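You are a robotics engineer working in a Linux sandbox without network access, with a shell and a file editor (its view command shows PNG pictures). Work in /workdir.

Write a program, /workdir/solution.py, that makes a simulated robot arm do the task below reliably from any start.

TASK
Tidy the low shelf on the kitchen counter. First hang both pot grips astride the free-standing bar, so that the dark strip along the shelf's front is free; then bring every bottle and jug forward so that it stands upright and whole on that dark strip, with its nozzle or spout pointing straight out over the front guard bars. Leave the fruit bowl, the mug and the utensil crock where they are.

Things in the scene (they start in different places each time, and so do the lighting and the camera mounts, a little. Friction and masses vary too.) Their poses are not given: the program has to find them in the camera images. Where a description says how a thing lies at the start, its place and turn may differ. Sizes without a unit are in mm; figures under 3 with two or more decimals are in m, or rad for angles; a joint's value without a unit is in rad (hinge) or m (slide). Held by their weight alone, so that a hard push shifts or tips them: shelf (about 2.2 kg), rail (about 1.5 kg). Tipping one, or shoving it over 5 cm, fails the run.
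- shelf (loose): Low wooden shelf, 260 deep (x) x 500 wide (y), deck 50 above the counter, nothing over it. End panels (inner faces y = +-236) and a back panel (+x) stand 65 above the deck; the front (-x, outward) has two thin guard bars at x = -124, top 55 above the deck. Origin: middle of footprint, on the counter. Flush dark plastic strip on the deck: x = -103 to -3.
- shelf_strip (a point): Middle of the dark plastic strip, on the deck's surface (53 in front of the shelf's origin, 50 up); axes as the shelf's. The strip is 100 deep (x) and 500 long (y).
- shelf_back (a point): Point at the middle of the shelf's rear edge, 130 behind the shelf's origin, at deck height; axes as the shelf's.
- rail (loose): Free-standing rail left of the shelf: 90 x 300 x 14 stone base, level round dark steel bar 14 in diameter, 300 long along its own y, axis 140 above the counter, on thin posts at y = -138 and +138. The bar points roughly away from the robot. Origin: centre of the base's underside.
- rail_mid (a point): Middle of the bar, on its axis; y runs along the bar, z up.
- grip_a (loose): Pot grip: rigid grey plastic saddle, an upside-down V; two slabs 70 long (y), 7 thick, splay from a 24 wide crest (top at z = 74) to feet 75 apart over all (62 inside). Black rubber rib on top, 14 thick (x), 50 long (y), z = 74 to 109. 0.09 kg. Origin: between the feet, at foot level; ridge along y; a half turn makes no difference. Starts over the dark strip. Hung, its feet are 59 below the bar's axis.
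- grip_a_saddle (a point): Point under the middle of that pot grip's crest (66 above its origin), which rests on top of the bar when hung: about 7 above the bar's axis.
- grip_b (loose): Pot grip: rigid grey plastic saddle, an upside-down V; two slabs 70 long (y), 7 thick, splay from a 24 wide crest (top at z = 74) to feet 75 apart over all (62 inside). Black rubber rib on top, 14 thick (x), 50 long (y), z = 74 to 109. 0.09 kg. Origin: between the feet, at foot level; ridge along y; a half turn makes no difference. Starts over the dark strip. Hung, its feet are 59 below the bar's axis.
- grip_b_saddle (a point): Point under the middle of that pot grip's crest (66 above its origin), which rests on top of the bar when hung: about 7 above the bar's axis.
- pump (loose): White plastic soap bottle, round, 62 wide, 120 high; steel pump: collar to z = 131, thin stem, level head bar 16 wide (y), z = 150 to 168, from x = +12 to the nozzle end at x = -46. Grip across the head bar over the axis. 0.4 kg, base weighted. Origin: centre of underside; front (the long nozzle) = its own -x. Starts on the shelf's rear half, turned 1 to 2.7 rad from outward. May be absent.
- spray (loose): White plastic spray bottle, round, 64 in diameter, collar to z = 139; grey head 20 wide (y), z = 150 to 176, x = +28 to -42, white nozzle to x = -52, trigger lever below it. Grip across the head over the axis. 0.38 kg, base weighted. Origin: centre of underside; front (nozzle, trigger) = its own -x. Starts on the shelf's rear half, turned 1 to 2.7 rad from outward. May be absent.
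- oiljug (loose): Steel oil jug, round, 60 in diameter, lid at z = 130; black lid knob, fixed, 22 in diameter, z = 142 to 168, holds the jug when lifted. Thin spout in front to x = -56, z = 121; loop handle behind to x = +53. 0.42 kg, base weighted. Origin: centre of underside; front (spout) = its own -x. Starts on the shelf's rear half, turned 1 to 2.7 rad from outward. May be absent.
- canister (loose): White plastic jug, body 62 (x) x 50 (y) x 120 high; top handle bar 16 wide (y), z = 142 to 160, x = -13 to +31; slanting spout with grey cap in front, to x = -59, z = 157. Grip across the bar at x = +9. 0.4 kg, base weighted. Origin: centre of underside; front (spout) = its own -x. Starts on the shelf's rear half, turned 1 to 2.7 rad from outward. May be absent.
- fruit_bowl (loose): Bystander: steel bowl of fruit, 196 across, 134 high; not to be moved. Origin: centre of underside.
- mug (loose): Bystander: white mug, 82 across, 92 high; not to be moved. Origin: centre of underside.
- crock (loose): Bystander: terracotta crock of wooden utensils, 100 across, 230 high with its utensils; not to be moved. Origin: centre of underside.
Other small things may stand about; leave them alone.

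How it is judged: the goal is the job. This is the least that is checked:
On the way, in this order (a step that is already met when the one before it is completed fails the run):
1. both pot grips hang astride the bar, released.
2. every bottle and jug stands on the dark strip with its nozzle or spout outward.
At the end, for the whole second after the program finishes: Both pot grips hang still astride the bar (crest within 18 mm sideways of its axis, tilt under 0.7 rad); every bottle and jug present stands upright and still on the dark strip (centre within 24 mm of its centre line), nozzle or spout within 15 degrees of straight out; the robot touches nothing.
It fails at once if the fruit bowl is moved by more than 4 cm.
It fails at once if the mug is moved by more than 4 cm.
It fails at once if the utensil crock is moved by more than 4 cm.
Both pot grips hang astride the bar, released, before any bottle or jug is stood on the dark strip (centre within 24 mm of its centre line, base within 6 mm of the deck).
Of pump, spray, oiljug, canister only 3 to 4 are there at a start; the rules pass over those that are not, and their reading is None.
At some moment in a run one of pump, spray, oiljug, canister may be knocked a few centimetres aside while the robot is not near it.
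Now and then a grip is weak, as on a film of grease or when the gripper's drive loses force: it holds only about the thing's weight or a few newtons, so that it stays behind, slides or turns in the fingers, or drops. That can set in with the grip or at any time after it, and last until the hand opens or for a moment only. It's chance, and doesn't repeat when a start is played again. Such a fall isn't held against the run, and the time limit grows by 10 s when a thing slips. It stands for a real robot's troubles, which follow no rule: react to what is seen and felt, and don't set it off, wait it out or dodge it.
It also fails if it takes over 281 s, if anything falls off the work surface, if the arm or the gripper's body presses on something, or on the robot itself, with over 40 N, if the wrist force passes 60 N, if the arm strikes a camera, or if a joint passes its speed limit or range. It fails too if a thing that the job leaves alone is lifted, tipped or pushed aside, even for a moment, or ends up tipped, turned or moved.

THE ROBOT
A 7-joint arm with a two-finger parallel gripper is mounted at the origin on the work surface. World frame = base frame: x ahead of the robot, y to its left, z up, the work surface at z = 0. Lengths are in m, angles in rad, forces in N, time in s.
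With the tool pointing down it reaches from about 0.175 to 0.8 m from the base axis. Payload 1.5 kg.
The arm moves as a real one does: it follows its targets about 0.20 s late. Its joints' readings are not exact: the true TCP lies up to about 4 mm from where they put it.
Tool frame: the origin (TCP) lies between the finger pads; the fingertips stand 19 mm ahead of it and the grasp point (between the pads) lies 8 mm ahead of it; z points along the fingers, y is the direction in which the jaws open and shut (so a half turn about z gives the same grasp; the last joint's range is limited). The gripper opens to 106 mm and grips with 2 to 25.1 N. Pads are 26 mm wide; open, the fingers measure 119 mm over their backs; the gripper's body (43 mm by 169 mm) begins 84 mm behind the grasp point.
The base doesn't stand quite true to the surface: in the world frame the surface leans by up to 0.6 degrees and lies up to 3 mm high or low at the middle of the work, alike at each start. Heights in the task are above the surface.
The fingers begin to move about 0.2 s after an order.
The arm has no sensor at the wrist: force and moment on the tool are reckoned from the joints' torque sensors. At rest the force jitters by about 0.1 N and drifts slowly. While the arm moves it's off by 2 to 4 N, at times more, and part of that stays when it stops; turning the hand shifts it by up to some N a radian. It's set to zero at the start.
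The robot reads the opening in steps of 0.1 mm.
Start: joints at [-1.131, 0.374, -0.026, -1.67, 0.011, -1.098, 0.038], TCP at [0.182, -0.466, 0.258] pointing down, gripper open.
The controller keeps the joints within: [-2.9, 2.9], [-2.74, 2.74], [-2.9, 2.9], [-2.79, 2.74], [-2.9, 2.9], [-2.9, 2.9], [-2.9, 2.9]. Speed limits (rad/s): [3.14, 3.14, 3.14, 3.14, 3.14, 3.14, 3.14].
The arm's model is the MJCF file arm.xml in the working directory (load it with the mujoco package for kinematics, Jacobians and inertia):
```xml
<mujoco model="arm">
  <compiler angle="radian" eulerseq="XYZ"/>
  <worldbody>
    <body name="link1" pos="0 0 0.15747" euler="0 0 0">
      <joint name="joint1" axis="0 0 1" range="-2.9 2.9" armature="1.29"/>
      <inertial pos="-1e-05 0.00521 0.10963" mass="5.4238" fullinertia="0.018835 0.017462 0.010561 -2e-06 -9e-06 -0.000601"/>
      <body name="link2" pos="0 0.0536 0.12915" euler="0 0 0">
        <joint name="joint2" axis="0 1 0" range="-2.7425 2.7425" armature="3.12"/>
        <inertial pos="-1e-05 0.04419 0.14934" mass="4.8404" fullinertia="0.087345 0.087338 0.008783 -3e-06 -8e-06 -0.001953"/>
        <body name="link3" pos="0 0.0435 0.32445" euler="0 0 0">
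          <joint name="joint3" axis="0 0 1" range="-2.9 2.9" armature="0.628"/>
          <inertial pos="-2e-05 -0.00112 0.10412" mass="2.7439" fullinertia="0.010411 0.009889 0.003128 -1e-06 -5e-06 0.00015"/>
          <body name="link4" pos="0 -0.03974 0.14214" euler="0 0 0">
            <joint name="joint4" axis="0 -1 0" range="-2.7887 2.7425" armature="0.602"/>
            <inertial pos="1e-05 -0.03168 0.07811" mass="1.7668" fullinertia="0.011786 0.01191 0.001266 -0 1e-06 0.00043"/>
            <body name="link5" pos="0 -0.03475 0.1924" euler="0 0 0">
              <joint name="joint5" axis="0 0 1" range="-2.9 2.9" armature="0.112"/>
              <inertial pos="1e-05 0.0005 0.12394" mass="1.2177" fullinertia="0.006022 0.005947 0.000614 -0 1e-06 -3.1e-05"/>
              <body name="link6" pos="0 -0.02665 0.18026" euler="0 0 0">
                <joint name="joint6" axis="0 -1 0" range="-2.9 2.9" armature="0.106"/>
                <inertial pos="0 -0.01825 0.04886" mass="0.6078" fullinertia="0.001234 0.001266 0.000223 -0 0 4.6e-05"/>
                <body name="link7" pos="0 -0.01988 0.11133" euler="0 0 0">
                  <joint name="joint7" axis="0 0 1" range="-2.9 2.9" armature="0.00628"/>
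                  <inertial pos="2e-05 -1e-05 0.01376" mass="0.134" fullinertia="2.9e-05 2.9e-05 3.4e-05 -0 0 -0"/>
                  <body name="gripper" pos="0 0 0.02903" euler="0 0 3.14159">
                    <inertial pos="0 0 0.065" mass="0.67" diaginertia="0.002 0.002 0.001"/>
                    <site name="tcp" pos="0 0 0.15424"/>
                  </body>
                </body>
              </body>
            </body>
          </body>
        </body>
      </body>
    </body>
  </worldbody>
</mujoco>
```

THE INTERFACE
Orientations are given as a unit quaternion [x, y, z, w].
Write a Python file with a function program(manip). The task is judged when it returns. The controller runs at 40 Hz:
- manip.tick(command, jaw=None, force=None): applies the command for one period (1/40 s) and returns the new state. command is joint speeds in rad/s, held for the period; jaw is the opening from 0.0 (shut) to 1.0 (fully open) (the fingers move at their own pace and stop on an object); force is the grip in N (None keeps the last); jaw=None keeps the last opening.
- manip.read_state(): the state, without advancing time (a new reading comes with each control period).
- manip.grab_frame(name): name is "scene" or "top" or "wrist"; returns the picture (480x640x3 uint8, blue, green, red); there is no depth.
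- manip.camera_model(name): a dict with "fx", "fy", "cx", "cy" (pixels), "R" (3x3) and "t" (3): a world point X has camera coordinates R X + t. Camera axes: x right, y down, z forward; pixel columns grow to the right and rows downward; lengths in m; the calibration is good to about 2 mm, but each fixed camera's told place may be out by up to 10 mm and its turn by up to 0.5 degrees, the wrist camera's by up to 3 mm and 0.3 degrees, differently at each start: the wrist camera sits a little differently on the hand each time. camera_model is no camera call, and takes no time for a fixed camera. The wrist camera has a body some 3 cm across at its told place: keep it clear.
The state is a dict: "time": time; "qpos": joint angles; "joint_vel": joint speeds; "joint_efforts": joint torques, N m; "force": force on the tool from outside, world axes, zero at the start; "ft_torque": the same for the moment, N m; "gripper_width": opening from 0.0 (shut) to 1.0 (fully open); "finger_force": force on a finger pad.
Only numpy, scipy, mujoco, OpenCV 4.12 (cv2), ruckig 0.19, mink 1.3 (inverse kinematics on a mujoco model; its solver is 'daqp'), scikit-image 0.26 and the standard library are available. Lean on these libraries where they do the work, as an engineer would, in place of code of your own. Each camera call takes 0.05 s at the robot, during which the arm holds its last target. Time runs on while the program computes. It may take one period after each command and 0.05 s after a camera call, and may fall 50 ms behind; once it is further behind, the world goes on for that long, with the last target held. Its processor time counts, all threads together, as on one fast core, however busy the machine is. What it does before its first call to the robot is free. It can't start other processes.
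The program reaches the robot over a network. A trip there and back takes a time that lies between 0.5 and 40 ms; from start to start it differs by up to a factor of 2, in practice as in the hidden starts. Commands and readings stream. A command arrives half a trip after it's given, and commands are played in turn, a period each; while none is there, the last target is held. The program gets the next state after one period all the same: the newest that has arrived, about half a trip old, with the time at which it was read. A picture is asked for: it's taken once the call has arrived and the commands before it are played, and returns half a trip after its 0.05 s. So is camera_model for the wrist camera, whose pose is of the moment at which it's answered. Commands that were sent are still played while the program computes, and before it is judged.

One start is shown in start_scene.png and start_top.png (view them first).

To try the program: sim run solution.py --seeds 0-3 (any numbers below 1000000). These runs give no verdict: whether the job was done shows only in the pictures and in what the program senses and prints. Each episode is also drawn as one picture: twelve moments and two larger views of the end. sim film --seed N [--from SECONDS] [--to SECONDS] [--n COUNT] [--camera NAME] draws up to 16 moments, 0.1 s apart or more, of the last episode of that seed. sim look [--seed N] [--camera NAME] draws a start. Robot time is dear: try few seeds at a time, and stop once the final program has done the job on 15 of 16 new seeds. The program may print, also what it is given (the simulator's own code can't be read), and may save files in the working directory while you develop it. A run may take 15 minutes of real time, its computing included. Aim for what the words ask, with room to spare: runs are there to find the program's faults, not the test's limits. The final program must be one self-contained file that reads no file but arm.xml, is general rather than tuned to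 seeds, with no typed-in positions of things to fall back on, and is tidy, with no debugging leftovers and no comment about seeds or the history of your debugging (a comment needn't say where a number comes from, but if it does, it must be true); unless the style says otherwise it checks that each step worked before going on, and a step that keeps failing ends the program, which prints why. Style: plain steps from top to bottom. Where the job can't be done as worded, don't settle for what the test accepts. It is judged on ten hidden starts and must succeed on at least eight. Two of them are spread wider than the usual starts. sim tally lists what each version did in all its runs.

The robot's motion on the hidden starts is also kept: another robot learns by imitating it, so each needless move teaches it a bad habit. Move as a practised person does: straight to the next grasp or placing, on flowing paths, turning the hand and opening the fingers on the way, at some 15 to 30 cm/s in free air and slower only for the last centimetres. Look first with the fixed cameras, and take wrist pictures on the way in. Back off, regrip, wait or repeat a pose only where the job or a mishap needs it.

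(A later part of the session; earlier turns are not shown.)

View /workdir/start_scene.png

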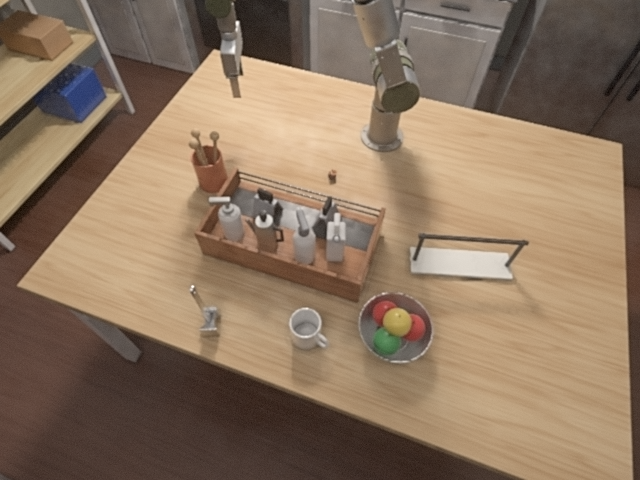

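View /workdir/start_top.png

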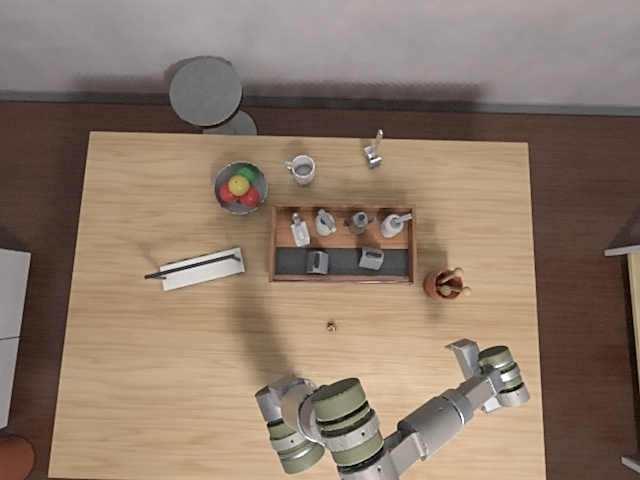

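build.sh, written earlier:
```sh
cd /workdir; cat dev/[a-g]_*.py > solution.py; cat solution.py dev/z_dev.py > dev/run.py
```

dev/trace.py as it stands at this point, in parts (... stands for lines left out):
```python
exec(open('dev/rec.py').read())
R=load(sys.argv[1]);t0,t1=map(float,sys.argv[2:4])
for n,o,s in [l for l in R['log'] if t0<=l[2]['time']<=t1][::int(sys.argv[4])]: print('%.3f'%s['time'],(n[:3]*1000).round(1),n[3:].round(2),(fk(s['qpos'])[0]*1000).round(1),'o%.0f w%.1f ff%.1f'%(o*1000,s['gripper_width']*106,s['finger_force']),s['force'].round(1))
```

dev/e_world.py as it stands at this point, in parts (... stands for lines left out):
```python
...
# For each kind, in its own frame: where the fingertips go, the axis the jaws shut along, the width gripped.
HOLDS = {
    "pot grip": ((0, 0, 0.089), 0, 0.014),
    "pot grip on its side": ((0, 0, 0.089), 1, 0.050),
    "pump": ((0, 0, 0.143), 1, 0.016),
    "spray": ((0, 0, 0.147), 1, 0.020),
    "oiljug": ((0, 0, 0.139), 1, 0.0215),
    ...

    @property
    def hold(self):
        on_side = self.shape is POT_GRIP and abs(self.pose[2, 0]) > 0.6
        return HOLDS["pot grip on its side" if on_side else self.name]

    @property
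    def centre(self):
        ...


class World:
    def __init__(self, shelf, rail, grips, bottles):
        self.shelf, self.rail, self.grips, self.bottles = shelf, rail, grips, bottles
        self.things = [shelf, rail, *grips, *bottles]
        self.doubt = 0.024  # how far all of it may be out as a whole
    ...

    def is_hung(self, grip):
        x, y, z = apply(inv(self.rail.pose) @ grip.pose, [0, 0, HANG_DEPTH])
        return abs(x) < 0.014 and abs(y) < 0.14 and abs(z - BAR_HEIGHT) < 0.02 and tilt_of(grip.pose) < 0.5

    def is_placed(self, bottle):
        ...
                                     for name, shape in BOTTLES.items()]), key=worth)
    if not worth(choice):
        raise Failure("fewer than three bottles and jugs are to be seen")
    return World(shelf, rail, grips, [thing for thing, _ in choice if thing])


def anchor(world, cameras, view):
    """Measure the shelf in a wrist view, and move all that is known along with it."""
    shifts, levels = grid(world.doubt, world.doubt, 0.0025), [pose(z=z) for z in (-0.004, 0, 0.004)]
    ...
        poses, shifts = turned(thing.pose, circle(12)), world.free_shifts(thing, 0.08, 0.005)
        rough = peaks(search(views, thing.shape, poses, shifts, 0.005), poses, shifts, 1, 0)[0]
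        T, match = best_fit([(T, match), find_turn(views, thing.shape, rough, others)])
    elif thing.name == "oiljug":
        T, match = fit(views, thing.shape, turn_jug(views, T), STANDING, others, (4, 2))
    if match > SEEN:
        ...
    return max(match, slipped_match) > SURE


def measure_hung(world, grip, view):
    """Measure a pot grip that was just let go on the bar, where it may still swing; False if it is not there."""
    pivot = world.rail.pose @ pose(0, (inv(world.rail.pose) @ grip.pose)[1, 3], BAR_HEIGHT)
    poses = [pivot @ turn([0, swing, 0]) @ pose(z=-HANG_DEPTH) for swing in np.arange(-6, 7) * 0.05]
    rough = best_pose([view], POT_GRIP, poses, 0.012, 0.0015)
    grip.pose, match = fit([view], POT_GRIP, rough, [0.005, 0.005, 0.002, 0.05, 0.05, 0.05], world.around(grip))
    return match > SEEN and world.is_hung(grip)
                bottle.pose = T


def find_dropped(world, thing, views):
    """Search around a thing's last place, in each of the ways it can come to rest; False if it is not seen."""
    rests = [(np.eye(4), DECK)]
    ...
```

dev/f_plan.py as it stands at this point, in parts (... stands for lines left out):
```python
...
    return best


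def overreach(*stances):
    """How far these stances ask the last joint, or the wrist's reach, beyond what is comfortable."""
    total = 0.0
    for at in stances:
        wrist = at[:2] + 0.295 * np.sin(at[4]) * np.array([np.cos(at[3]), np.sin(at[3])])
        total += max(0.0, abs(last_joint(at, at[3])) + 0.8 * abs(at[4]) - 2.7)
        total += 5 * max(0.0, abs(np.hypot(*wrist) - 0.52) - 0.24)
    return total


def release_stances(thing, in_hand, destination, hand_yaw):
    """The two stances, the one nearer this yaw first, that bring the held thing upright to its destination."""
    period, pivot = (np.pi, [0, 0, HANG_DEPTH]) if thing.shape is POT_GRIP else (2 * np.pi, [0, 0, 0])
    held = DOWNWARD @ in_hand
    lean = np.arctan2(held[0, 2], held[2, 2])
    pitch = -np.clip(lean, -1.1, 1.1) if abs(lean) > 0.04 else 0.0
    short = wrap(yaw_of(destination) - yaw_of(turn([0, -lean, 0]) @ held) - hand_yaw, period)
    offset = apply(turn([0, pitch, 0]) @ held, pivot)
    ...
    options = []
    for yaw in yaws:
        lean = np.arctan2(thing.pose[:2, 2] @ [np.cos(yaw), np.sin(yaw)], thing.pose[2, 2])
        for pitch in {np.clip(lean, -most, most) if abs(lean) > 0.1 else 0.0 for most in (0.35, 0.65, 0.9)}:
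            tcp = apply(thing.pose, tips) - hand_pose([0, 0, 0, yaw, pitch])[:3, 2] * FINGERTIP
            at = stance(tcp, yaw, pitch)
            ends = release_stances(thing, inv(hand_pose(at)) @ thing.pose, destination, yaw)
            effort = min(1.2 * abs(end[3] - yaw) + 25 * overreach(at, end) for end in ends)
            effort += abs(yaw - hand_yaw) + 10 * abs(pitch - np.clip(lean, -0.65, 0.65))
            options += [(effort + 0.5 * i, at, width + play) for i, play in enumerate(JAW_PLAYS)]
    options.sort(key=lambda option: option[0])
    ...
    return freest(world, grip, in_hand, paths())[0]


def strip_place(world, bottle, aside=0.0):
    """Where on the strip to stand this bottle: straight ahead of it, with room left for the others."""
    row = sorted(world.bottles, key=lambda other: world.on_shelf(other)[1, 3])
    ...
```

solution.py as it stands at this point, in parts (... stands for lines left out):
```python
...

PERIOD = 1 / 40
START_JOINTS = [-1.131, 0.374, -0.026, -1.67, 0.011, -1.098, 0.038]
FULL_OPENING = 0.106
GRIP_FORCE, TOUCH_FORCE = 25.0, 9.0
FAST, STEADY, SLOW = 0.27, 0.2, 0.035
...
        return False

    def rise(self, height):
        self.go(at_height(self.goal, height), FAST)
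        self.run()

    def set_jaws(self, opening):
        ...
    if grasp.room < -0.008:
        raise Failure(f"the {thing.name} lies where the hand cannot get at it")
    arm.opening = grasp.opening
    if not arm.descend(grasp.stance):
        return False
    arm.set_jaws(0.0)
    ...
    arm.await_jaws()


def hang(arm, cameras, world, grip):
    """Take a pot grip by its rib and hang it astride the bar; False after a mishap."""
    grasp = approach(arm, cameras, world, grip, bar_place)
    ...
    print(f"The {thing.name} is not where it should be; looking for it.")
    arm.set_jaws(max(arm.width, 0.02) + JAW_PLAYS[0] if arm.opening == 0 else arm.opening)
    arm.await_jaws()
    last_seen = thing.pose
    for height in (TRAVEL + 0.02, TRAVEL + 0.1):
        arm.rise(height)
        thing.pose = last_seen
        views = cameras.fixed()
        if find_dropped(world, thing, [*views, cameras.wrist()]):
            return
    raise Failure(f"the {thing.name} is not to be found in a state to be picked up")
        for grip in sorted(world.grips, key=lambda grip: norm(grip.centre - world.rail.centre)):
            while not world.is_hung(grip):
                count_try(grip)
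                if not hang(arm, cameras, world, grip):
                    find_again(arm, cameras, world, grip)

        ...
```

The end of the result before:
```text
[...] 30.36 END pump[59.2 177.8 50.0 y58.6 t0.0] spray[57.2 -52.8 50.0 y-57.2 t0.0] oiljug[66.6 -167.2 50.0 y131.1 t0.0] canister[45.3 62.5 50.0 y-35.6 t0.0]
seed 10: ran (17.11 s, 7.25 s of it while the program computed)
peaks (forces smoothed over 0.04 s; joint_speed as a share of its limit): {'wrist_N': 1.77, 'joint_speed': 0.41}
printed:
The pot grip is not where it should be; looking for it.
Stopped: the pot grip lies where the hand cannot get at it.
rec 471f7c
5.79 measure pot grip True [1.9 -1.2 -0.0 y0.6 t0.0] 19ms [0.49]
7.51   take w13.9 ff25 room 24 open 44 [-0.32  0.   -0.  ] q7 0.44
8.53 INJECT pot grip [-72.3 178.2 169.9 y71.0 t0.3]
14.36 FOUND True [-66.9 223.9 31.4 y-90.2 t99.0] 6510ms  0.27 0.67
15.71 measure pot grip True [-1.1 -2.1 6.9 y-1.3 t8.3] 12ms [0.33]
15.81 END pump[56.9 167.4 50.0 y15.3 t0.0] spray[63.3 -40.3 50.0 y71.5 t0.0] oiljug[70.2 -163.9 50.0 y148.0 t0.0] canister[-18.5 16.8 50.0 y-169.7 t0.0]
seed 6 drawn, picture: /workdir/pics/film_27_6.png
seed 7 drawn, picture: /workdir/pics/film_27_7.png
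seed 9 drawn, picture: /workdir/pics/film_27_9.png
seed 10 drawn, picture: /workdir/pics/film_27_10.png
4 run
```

```bash
cd /workdir; cat > dev/show2.py <<'E'
exec(open('dev/rec.py').read())
ims=[]
for a in sys.argv[1:]:
    s,t=a.split(':');R=load(s);i=min((i for i,v in enumerate(R['views']) if v['n']=='wrist'),key=lambda i:abs(R['views'][i]['t']-float(t)));v=R['views'][i]
    im=draw(mkview(R,v),[(SH[n],T) for n,T in after(R,i) if n!='shelf'],1);cv2.putText(im,a,(5,20),0,.7,(255,255,255),2);ims.append(im)
sheet('a',ims,3)
E
mkdir -p data/keep; for s in 7 9 10; do cp data/run$s.pkl data/runD$s.pkl; done
python dev/show2.py 7:9 7:13.9 9:10 9:21 9:25.4 9:30.3 10:9.5 10:15.7; sim film --seed 6 --from 7 --to 17 --n 12 --camera wrist
```

View /workdir/pics/a.png

View /workdir/pics/film_27_6.png

```text
picture: /workdir/pics/part_1_6.png
```

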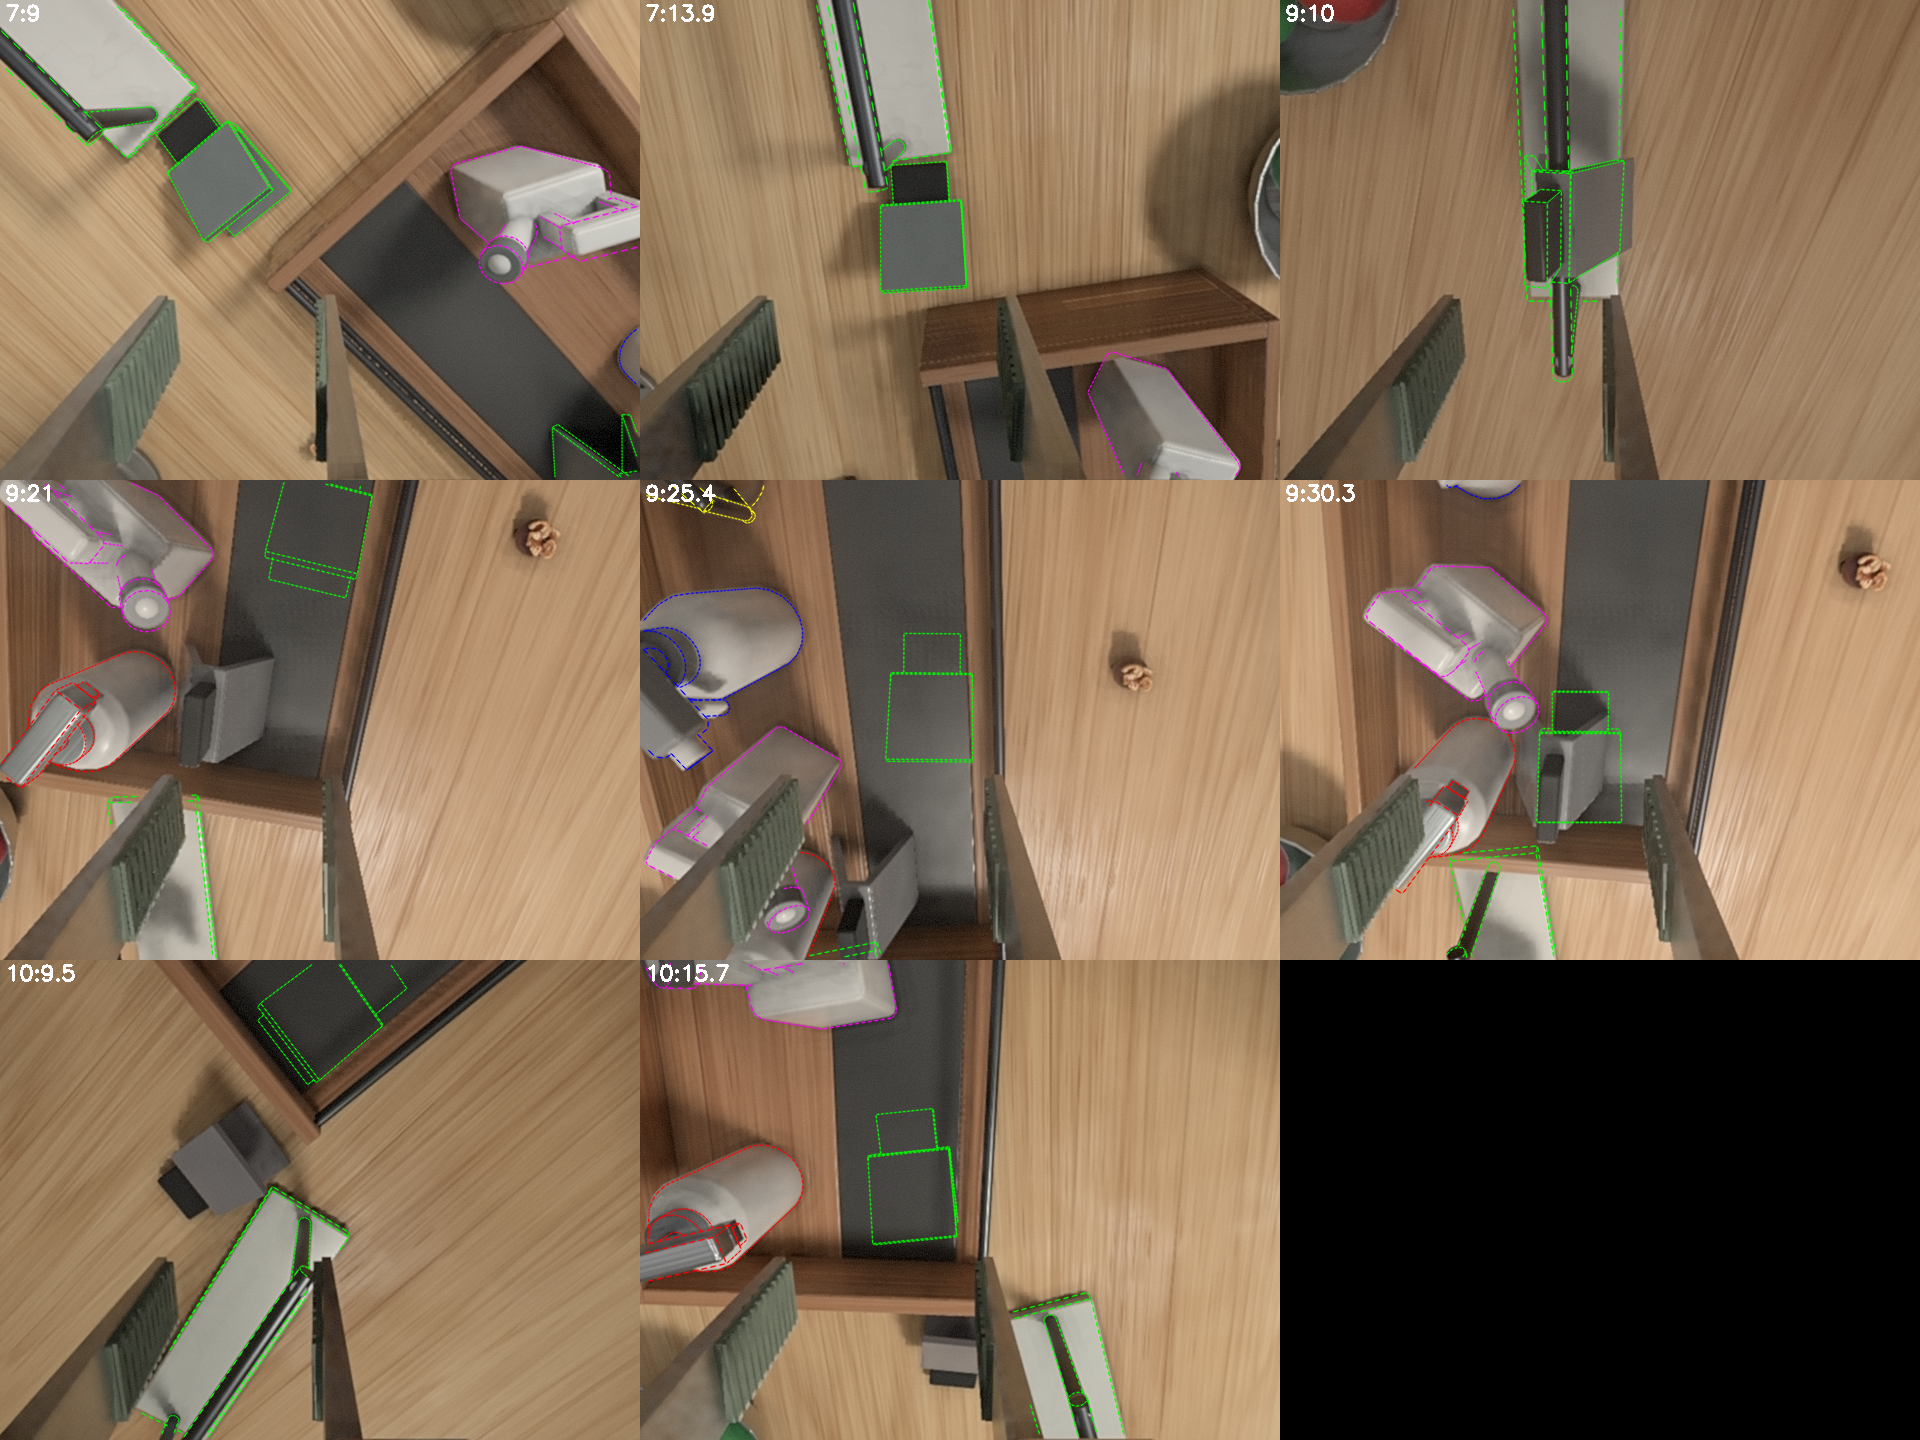

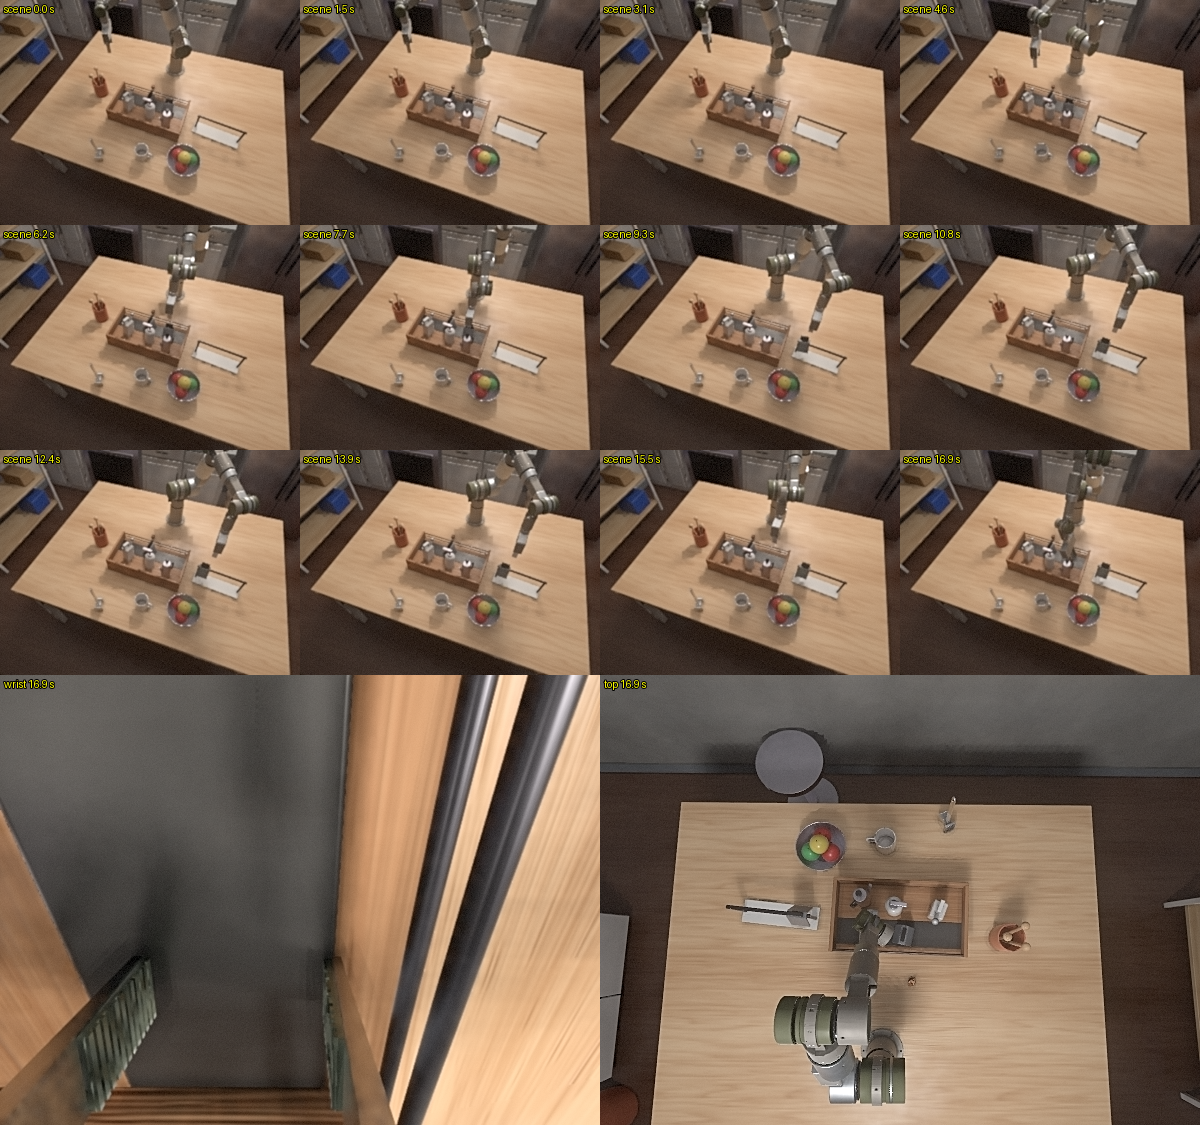

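```bash
cd /workdir; python - <<'E'
exec(open('dev/ed.py').read())
s=open('dev/e_world.py').read()
s=s[:s.index('def find_dropped')]+'''def ground(world, points):
    """The height of the deck or the counter under each point."""
    local = apply(inv(world.shelf.pose), points)
    return world.shelf.pose[2, 3] + DECK * (abs(local[:, :2]) < [0.128, 0.24]).all(1)


def resting(shape, rotation, x, y):
    """The pose with this rotation whose middle is over (x, y) and whose lowest point is at height zero."""
    middle = apply(rotation, [0, 0, shape.centre[2]])
    return pose(x - middle[0], y - middle[1], -apply(rotation, shape.all_corners)[:, 2].min()) @ rotation


def credibility(world, thing, views, T, match):
    """How far to believe in a pose: by the pictures, but not at all if it lies inside something."""
    others, points = world.around(thing, 1.0), apply(T, thing.shape.probes)
    gaps = [points[:, 2] - ground(world, points)] + [shape.distance(apply(inv(at), points)) for shape, at in others]
    return match + 0.4 * agreement(views, thing.shape, T, others) if np.min(gaps) > -0.008 else 0.0


def find_dropped(world, thing, views):
    """Search around a thing's last place: standing and, for a pot grip, hung or fallen; False if it is not seen."""
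    shape, others, (x, y, _) = thing.shape, world.around(thing, 0.4), thing.centre
    results = []

    def places(rotations, step):
        poses, shifts = [resting(shape, rotation, x, y) for rotation in rotations], grid(0.2, 0.2, step)
        shifts[:, 2] = ground(world, shifts + [x, y, 0])
        for other in world.grips + world.bottles:
            if other is not thing:
                shifts = shifts[norm(shifts + [x, y, shape.centre[2]] - other.centre, axis=1) > 0.05]
        return peaks(search(views, shape, poses, shifts, step), poses, shifts, 4, 0.05)

    def consider(T, match):
        results.append((T, credibility(world, thing, views, T, match)))

    def in_doubt():
        return best_fit(results)[1] < 1.5 * SURE

    for rough in places([pose(yaw=yaw) for yaw in circle(9)], 0.007):
        consider(*find_turn(views, shape, rough, others))
    if shape is POT_GRIP and in_doubt():
        poses, shifts = hung_poses(world, 0.0), grid(0, 0.15, 0.003, yaw_of(world.rail.pose))
        consider(*fit(views, shape, peaks(search(views, shape, poses, shifts, 0.004), poses, shifts, 1, 0)[0],
                      LOOSE, others))
    if shape is POT_GRIP and in_doubt():
        falls = [turn([0, tilt, 0]) for tilt in (1.85, 1.4, 0.95, 0.5)] + [turn([tilt, 0, 0]) for tilt in (0.5, 1.0, 1.57)]
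        for rough in places([pose(yaw=yaw) @ fall for fall in falls[::3] for yaw in circle(8)], 0.012):
            middle = apply(rough, [[0, 0, shape.centre[2]]])
            poses = [resting(shape, pose(yaw=yaw) @ fall, *middle[0, :2]) for fall in falls for yaw in circle(18)]
            shifts = grid(0.025, 0.025, 0.005) + [0, 0, ground(world, middle)[0]]
            table = search(views, shape, poses, shifts, 0.005)
            for i in np.argsort(-table.max(1))[:6]:
                consider(*fit(views, shape, pose(*shifts[table[i].argmax()]) @ poses[i], LOOSE, others,
                              (12, 12, 10, 8, 8, 6, 4, 3, 2)))
            if not in_doubt():
                break
    T, score = best_fit(results)
    if score > 1.9 * SEEN:
        thing.pose = T
    return score > 1.9 * SEEN


'''
open('dev/e_world.py','w').write(s)
ed('e_world','''def measure_hung(world, grip, view):''','''def hung_poses(world, along):
    """A pot grip astride the bar at this place along it, swung to either side."""
    pivot = world.rail.pose @ pose(0, along, BAR_HEIGHT)
    return [pivot @ turn([0, swing, 0]) @ pose(z=-HANG_DEPTH) for swing in np.arange(-7, 8) * 0.055]


def measure_hung(world, grip, view):''','''    pivot = world.rail.pose @ pose(0, (inv(world.rail.pose) @ grip.pose)[1, 3], BAR_HEIGHT)
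    poses = [pivot @ turn([0, swing, 0]) @ pose(z=-HANG_DEPTH) for swing in np.arange(-6, 7) * 0.05]
''','''    poses = hung_poses(world, (inv(world.rail.pose) @ grip.pose)[1, 3])
''','''    "pot grip on its side": ((0, 0, 0.089), 1, 0.050),
''','','''        on_side = self.shape is POT_GRIP and abs(self.pose[2, 0]) > 0.6
        return HOLDS["pot grip on its side" if on_side else self.name]
''','''        if self.fallen and abs(self.pose[2, 0]) > abs(self.pose[2, 1]):  # on its side: by the upper slab's ends
            return (np.copysign(0.015, self.pose[2, 0]), 0, 0.026), 1, 0.07
        return HOLDS[self.name]

    @property
    def fallen(self):
        return self.shape is POT_GRIP and tilt_of(self.pose) > 0.6
''','abs(y) < 0.14','abs(y) < 0.11','''    def __init__(self, shelf, rail, grips, bottles):
''','''    def __init__(self, shelf, rail, grips, bottles, overview):
        self.overview = overview  # the first view from the top
''','if thing])\n\n\ndef anchor','if thing], views[0])\n\n\ndef anchor',
'''    elif thing.name == "oiljug":''','''    elif match < SURE and not thing.fallen:
        return False
    elif thing.name == "oiljug":''')
s=open('dev/f_plan.py').read()
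a=s.index('def overreach');b=s.index('def release_stances')
s=s[:a]+'''def overreach(*stances):
    """How far these stances ask the last joint, the wrist's bend or the arm's reach beyond what is comfortable."""
    total = 0.0
    for at in stances:
        hand = hand_pose(at)
        x, y, z = hand[:3, 3] - WRIST_TO_TCP * hand[:3, 2] - [0, 0, SHOULDER]
        span = norm([x, y, z])
        dip = np.arccos(min(1.0, (FOREARM ** 2 + span ** 2 - UPPER_ARM ** 2) / (2 * FOREARM * span))) - np.arcsin(z / span)
        along, across, upward = (pose(yaw=np.arctan2(y, x)) @ turn([0, dip, 0]))[:3, :3].T @ hand[:3, :3]
        roughly = last_joint(at, at[3])
        total += max(0.0, abs(roughly + wrap(0.04 - np.arctan2(along[1], along[0]) - roughly)) - 2.7)
        total += max(0.0, 0.3 + upward[2] - 0.5 * abs(across[2])) + 5 * max(0.0, span - 0.8)
    return total


'''+s[b:]
open('dev/f_plan.py','w').write(s)
ed('d_arm','FULL_OPENING = 0.106','SHOULDER, UPPER_ARM, FOREARM, WRIST_TO_TCP = 0.287, 0.467, 0.373, 0.295\nFULL_OPENING = 0.106')
ed('f_plan','pitch = -np.clip(lean, -1.1, 1.1) if','pitch = -np.clip(lean, -0.35, 0.35) if',
'''        for pitch in {np.clip(lean, -most, most) if abs(lean) > 0.1 else 0.0 for most in (0.35, 0.65, 0.9)}:
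''','''        if thing.fallen and lean < 0:  # standing it up would put the wrist camera under the hand
            continue
        for pitch in {np.clip(lean, -most, most) if abs(lean) > 0.1 else 0.0 for most in (0, 0.15, 0.3, 0.5)}:
''','''            ends = release_stances(thing, inv(hand_pose(at)) @ thing.pose, destination, yaw)
''','''            ends = [at] if thing.fallen else release_stances(thing, inv(hand_pose(at)) @ thing.pose, destination, yaw)
''','10 * abs(pitch - np.clip(lean, -0.65, 0.65))','4 * abs(pitch - np.clip(lean, -0.3, 0.3))',
'''def strip_place(''','''def is_bare(world, at):
    """Is the counter empty all along under a hand that is pitched over at this stance?"""
    view = world.overview
    patch = apply(pose(*at[:2], 0, at[3]), grid(0.28, 0.11, 0.008) - [0.16, 0, 0])
    pixels = view.project(apply(inv(view.camera), patch))
    if not view.shows(pixels).all():
        return False
    u, v = pixels.astype(int).T
    wooden = view.warmth[v, u].min() > 0.06 and view.light[v, u].min() > -0.5
    return wooden and all(thing.shape.distance(apply(inv(thing.pose), patch)).min() > 0.02
                          for thing in (world.shelf, world.rail))


def standing_stance(world, grip, start):
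    """The stance, near and over bare counter, in which a fallen pot grip in the hand would drop onto its feet."""
    held = DOWNWARD @ grip.in_hand
    pitch = -min(np.arctan2(held[0, 2], held[2, 2]) - 0.25, 1.4)
    z = world.shelf.pose[2, 3] - apply(turn([0, pitch, 0]) @ held, POT_GRIP.all_corners)[:, 2].min()
    options = [stance([radius * np.cos(bearing), radius * np.sin(bearing), z], bearing + heading, pitch)
               for radius, bearing, heading in itertools.product(
                   (0.48, 0.54, 0.6, 0.66), np.arange(0, 1.7, 0.12), (-2.1, -1.8, -1.5, 1.5, 1.8, 2.1))]
    for end in sorted(options, key=lambda end: norm((end - start) * LEVERS)):
        if overreach(end) == 0 and is_bare(world, end):
            return end
    raise Failure("there is no room on the counter to stand the fallen pot grip up")


def strip_place(''')
ed('g_job','''def hang(arm''','''def stand_up(arm, cameras, world, grip):
    """Lift a fallen pot grip out of where it lies and stand it on the counter; False after a mishap."""
    grasp = approach(arm, cameras, world, grip, bar_place)
    if not grasp or not take(arm, cameras, world, grip, grasp):
        return False
    start = arm.goal
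    end = standing_stance(world, grip, start)
    vias = [at_height(at, TRAVEL + 0.05)[:3] for at in (start, end)]
    if not carry(arm, grip, curve(start, vias, at_height(end, end[2] + 0.025), [0.07, 0.12], (0.25, 0.9)), STEADY):
        return False
    arm.run()
    arm.descend(at_height(end, end[2] - 0.003), SLOW)
    arm.set_jaws(FULL_OPENING)
    arm.await_jaws()
    grip.pose = arm.hand() @ grip.in_hand
    fly(arm, stance([*end[:2], TRAVEL], end[3]))
    arm.run()
    return find_dropped(world, grip, [*cameras.fixed(), cameras.wrist()])


def hang(arm''','''                if not hang(arm, cameras, world, grip):''','''                step = stand_up if grip.fallen else hang
                if not step(arm, cameras, world, grip):''','''    last_seen = thing.pose
''','','''        thing.pose = last_seen
        views = cameras.fixed()
        if find_dropped(world, thing, [*views, cameras.wrist()]):''','''        if find_dropped(world, thing, [*cameras.fixed(), cameras.wrist()]):''',
'''        arm.rise(height)
        if''','''        arm.rise(height)
        if''','if not arm.descend(grasp.stance):','if not arm.descend(grasp.stance, STEADY if grasp.room > 0.002 else 1.5 * SLOW):')
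ed('d_arm','''        self.go(at_height(self.goal, height), FAST)
''','''        """Go straight up, and point the hand down again on the last of the way."""
        start = self.goal
        self.follow(curve(start, [], stance([*start[:2], height], start[3]), [], (0.5, 1)), FAST)
''')
E
sh dev/build.sh
cat > dev/t10.py <<'E'
exec(open('dev/rec.py').read())
from multiprocessing import Pool
_c=credibility
def credibility(w,t,v,T,m):
    r=_c(w,t,v,T,m);O.append('%.2f/%.0f'%(r,np.degrees(tilt_of(T))));return r
def one(a):
    global O;O=[a]
    s,t=a.split(':');R=load(s);VS=R['views'];i=min((i for i,v in enumerate(VS) if v['n']=='wrist' and VS[i-1]['n']=='scene'),key=lambda i:abs(VS[i]['t']-float(t)))
    V=[mkview(R,VS[j]) for j in (i-2,i-1,i)];th=[Thing(n,SH[n],T) for n,T in VS[i]['things']];w=World(th[0],th[1],th[2:4],th[4:],mkview(R,VS[0]))
    g=min(th[2:],key=lambda t:norm(t.centre+[0,0,.05]-V[2].hand[:3,3]));t0=time.process_time();ok=find_dropped(w,g,V);O+=['\n',str(ok),desc(w.on_shelf(g)),'%.1fs'%(time.process_time()-t0)]
    if g.fallen:
        gr=choose_grasp(w,g,None,0);O+=[str(gr),str(overreach(gr.stance))];g.in_hand=inv(hand_pose(gr.stance))@g.pose;O+=[str(standing_stance(w,g,gr.stance))]
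    return draw(V[2],[(g.shape,g.pose)],1),' '.join(O)
R=Pool(4).map(one,sys.argv[1:])
for r in R:print(r[1])
sheet('a',[r[0] for r in R],3)
E
python dev/t10.py D7:9 D9:10 D9:21 D10:9.5
```

View /workdir/pics/a.png

```text
multiprocessing.pool.RemoteTraceback: 
"""
Traceback (most recent call last):
  File "/workdir/dev/t10.py", line 12, in one
    gr=choose_grasp(w,g,None,0);O+=[str(gr),str(overreach(gr.stance))];g.in_hand=inv(hand_pose(gr.stance))@g.pose;O+=[str(standing_stance(w,g,gr.stance))]
                                                                                                                          ~~~~~~~~~~~~~~~^^^^^^^^^^^^^^^
  File "<string>", line 1073, in standing_stance
Failure: there is no room on the counter to stand the fallen pot grip up
"""

The above exception was the direct cause of the following exception:

Traceback (most recent call last):
  File "/workdir/dev/t10.py", line 14, in <module>
    R=Pool(4).map(one,sys.argv[1:])
Failure: there is no room on the counter to stand the fallen pot grip up
```

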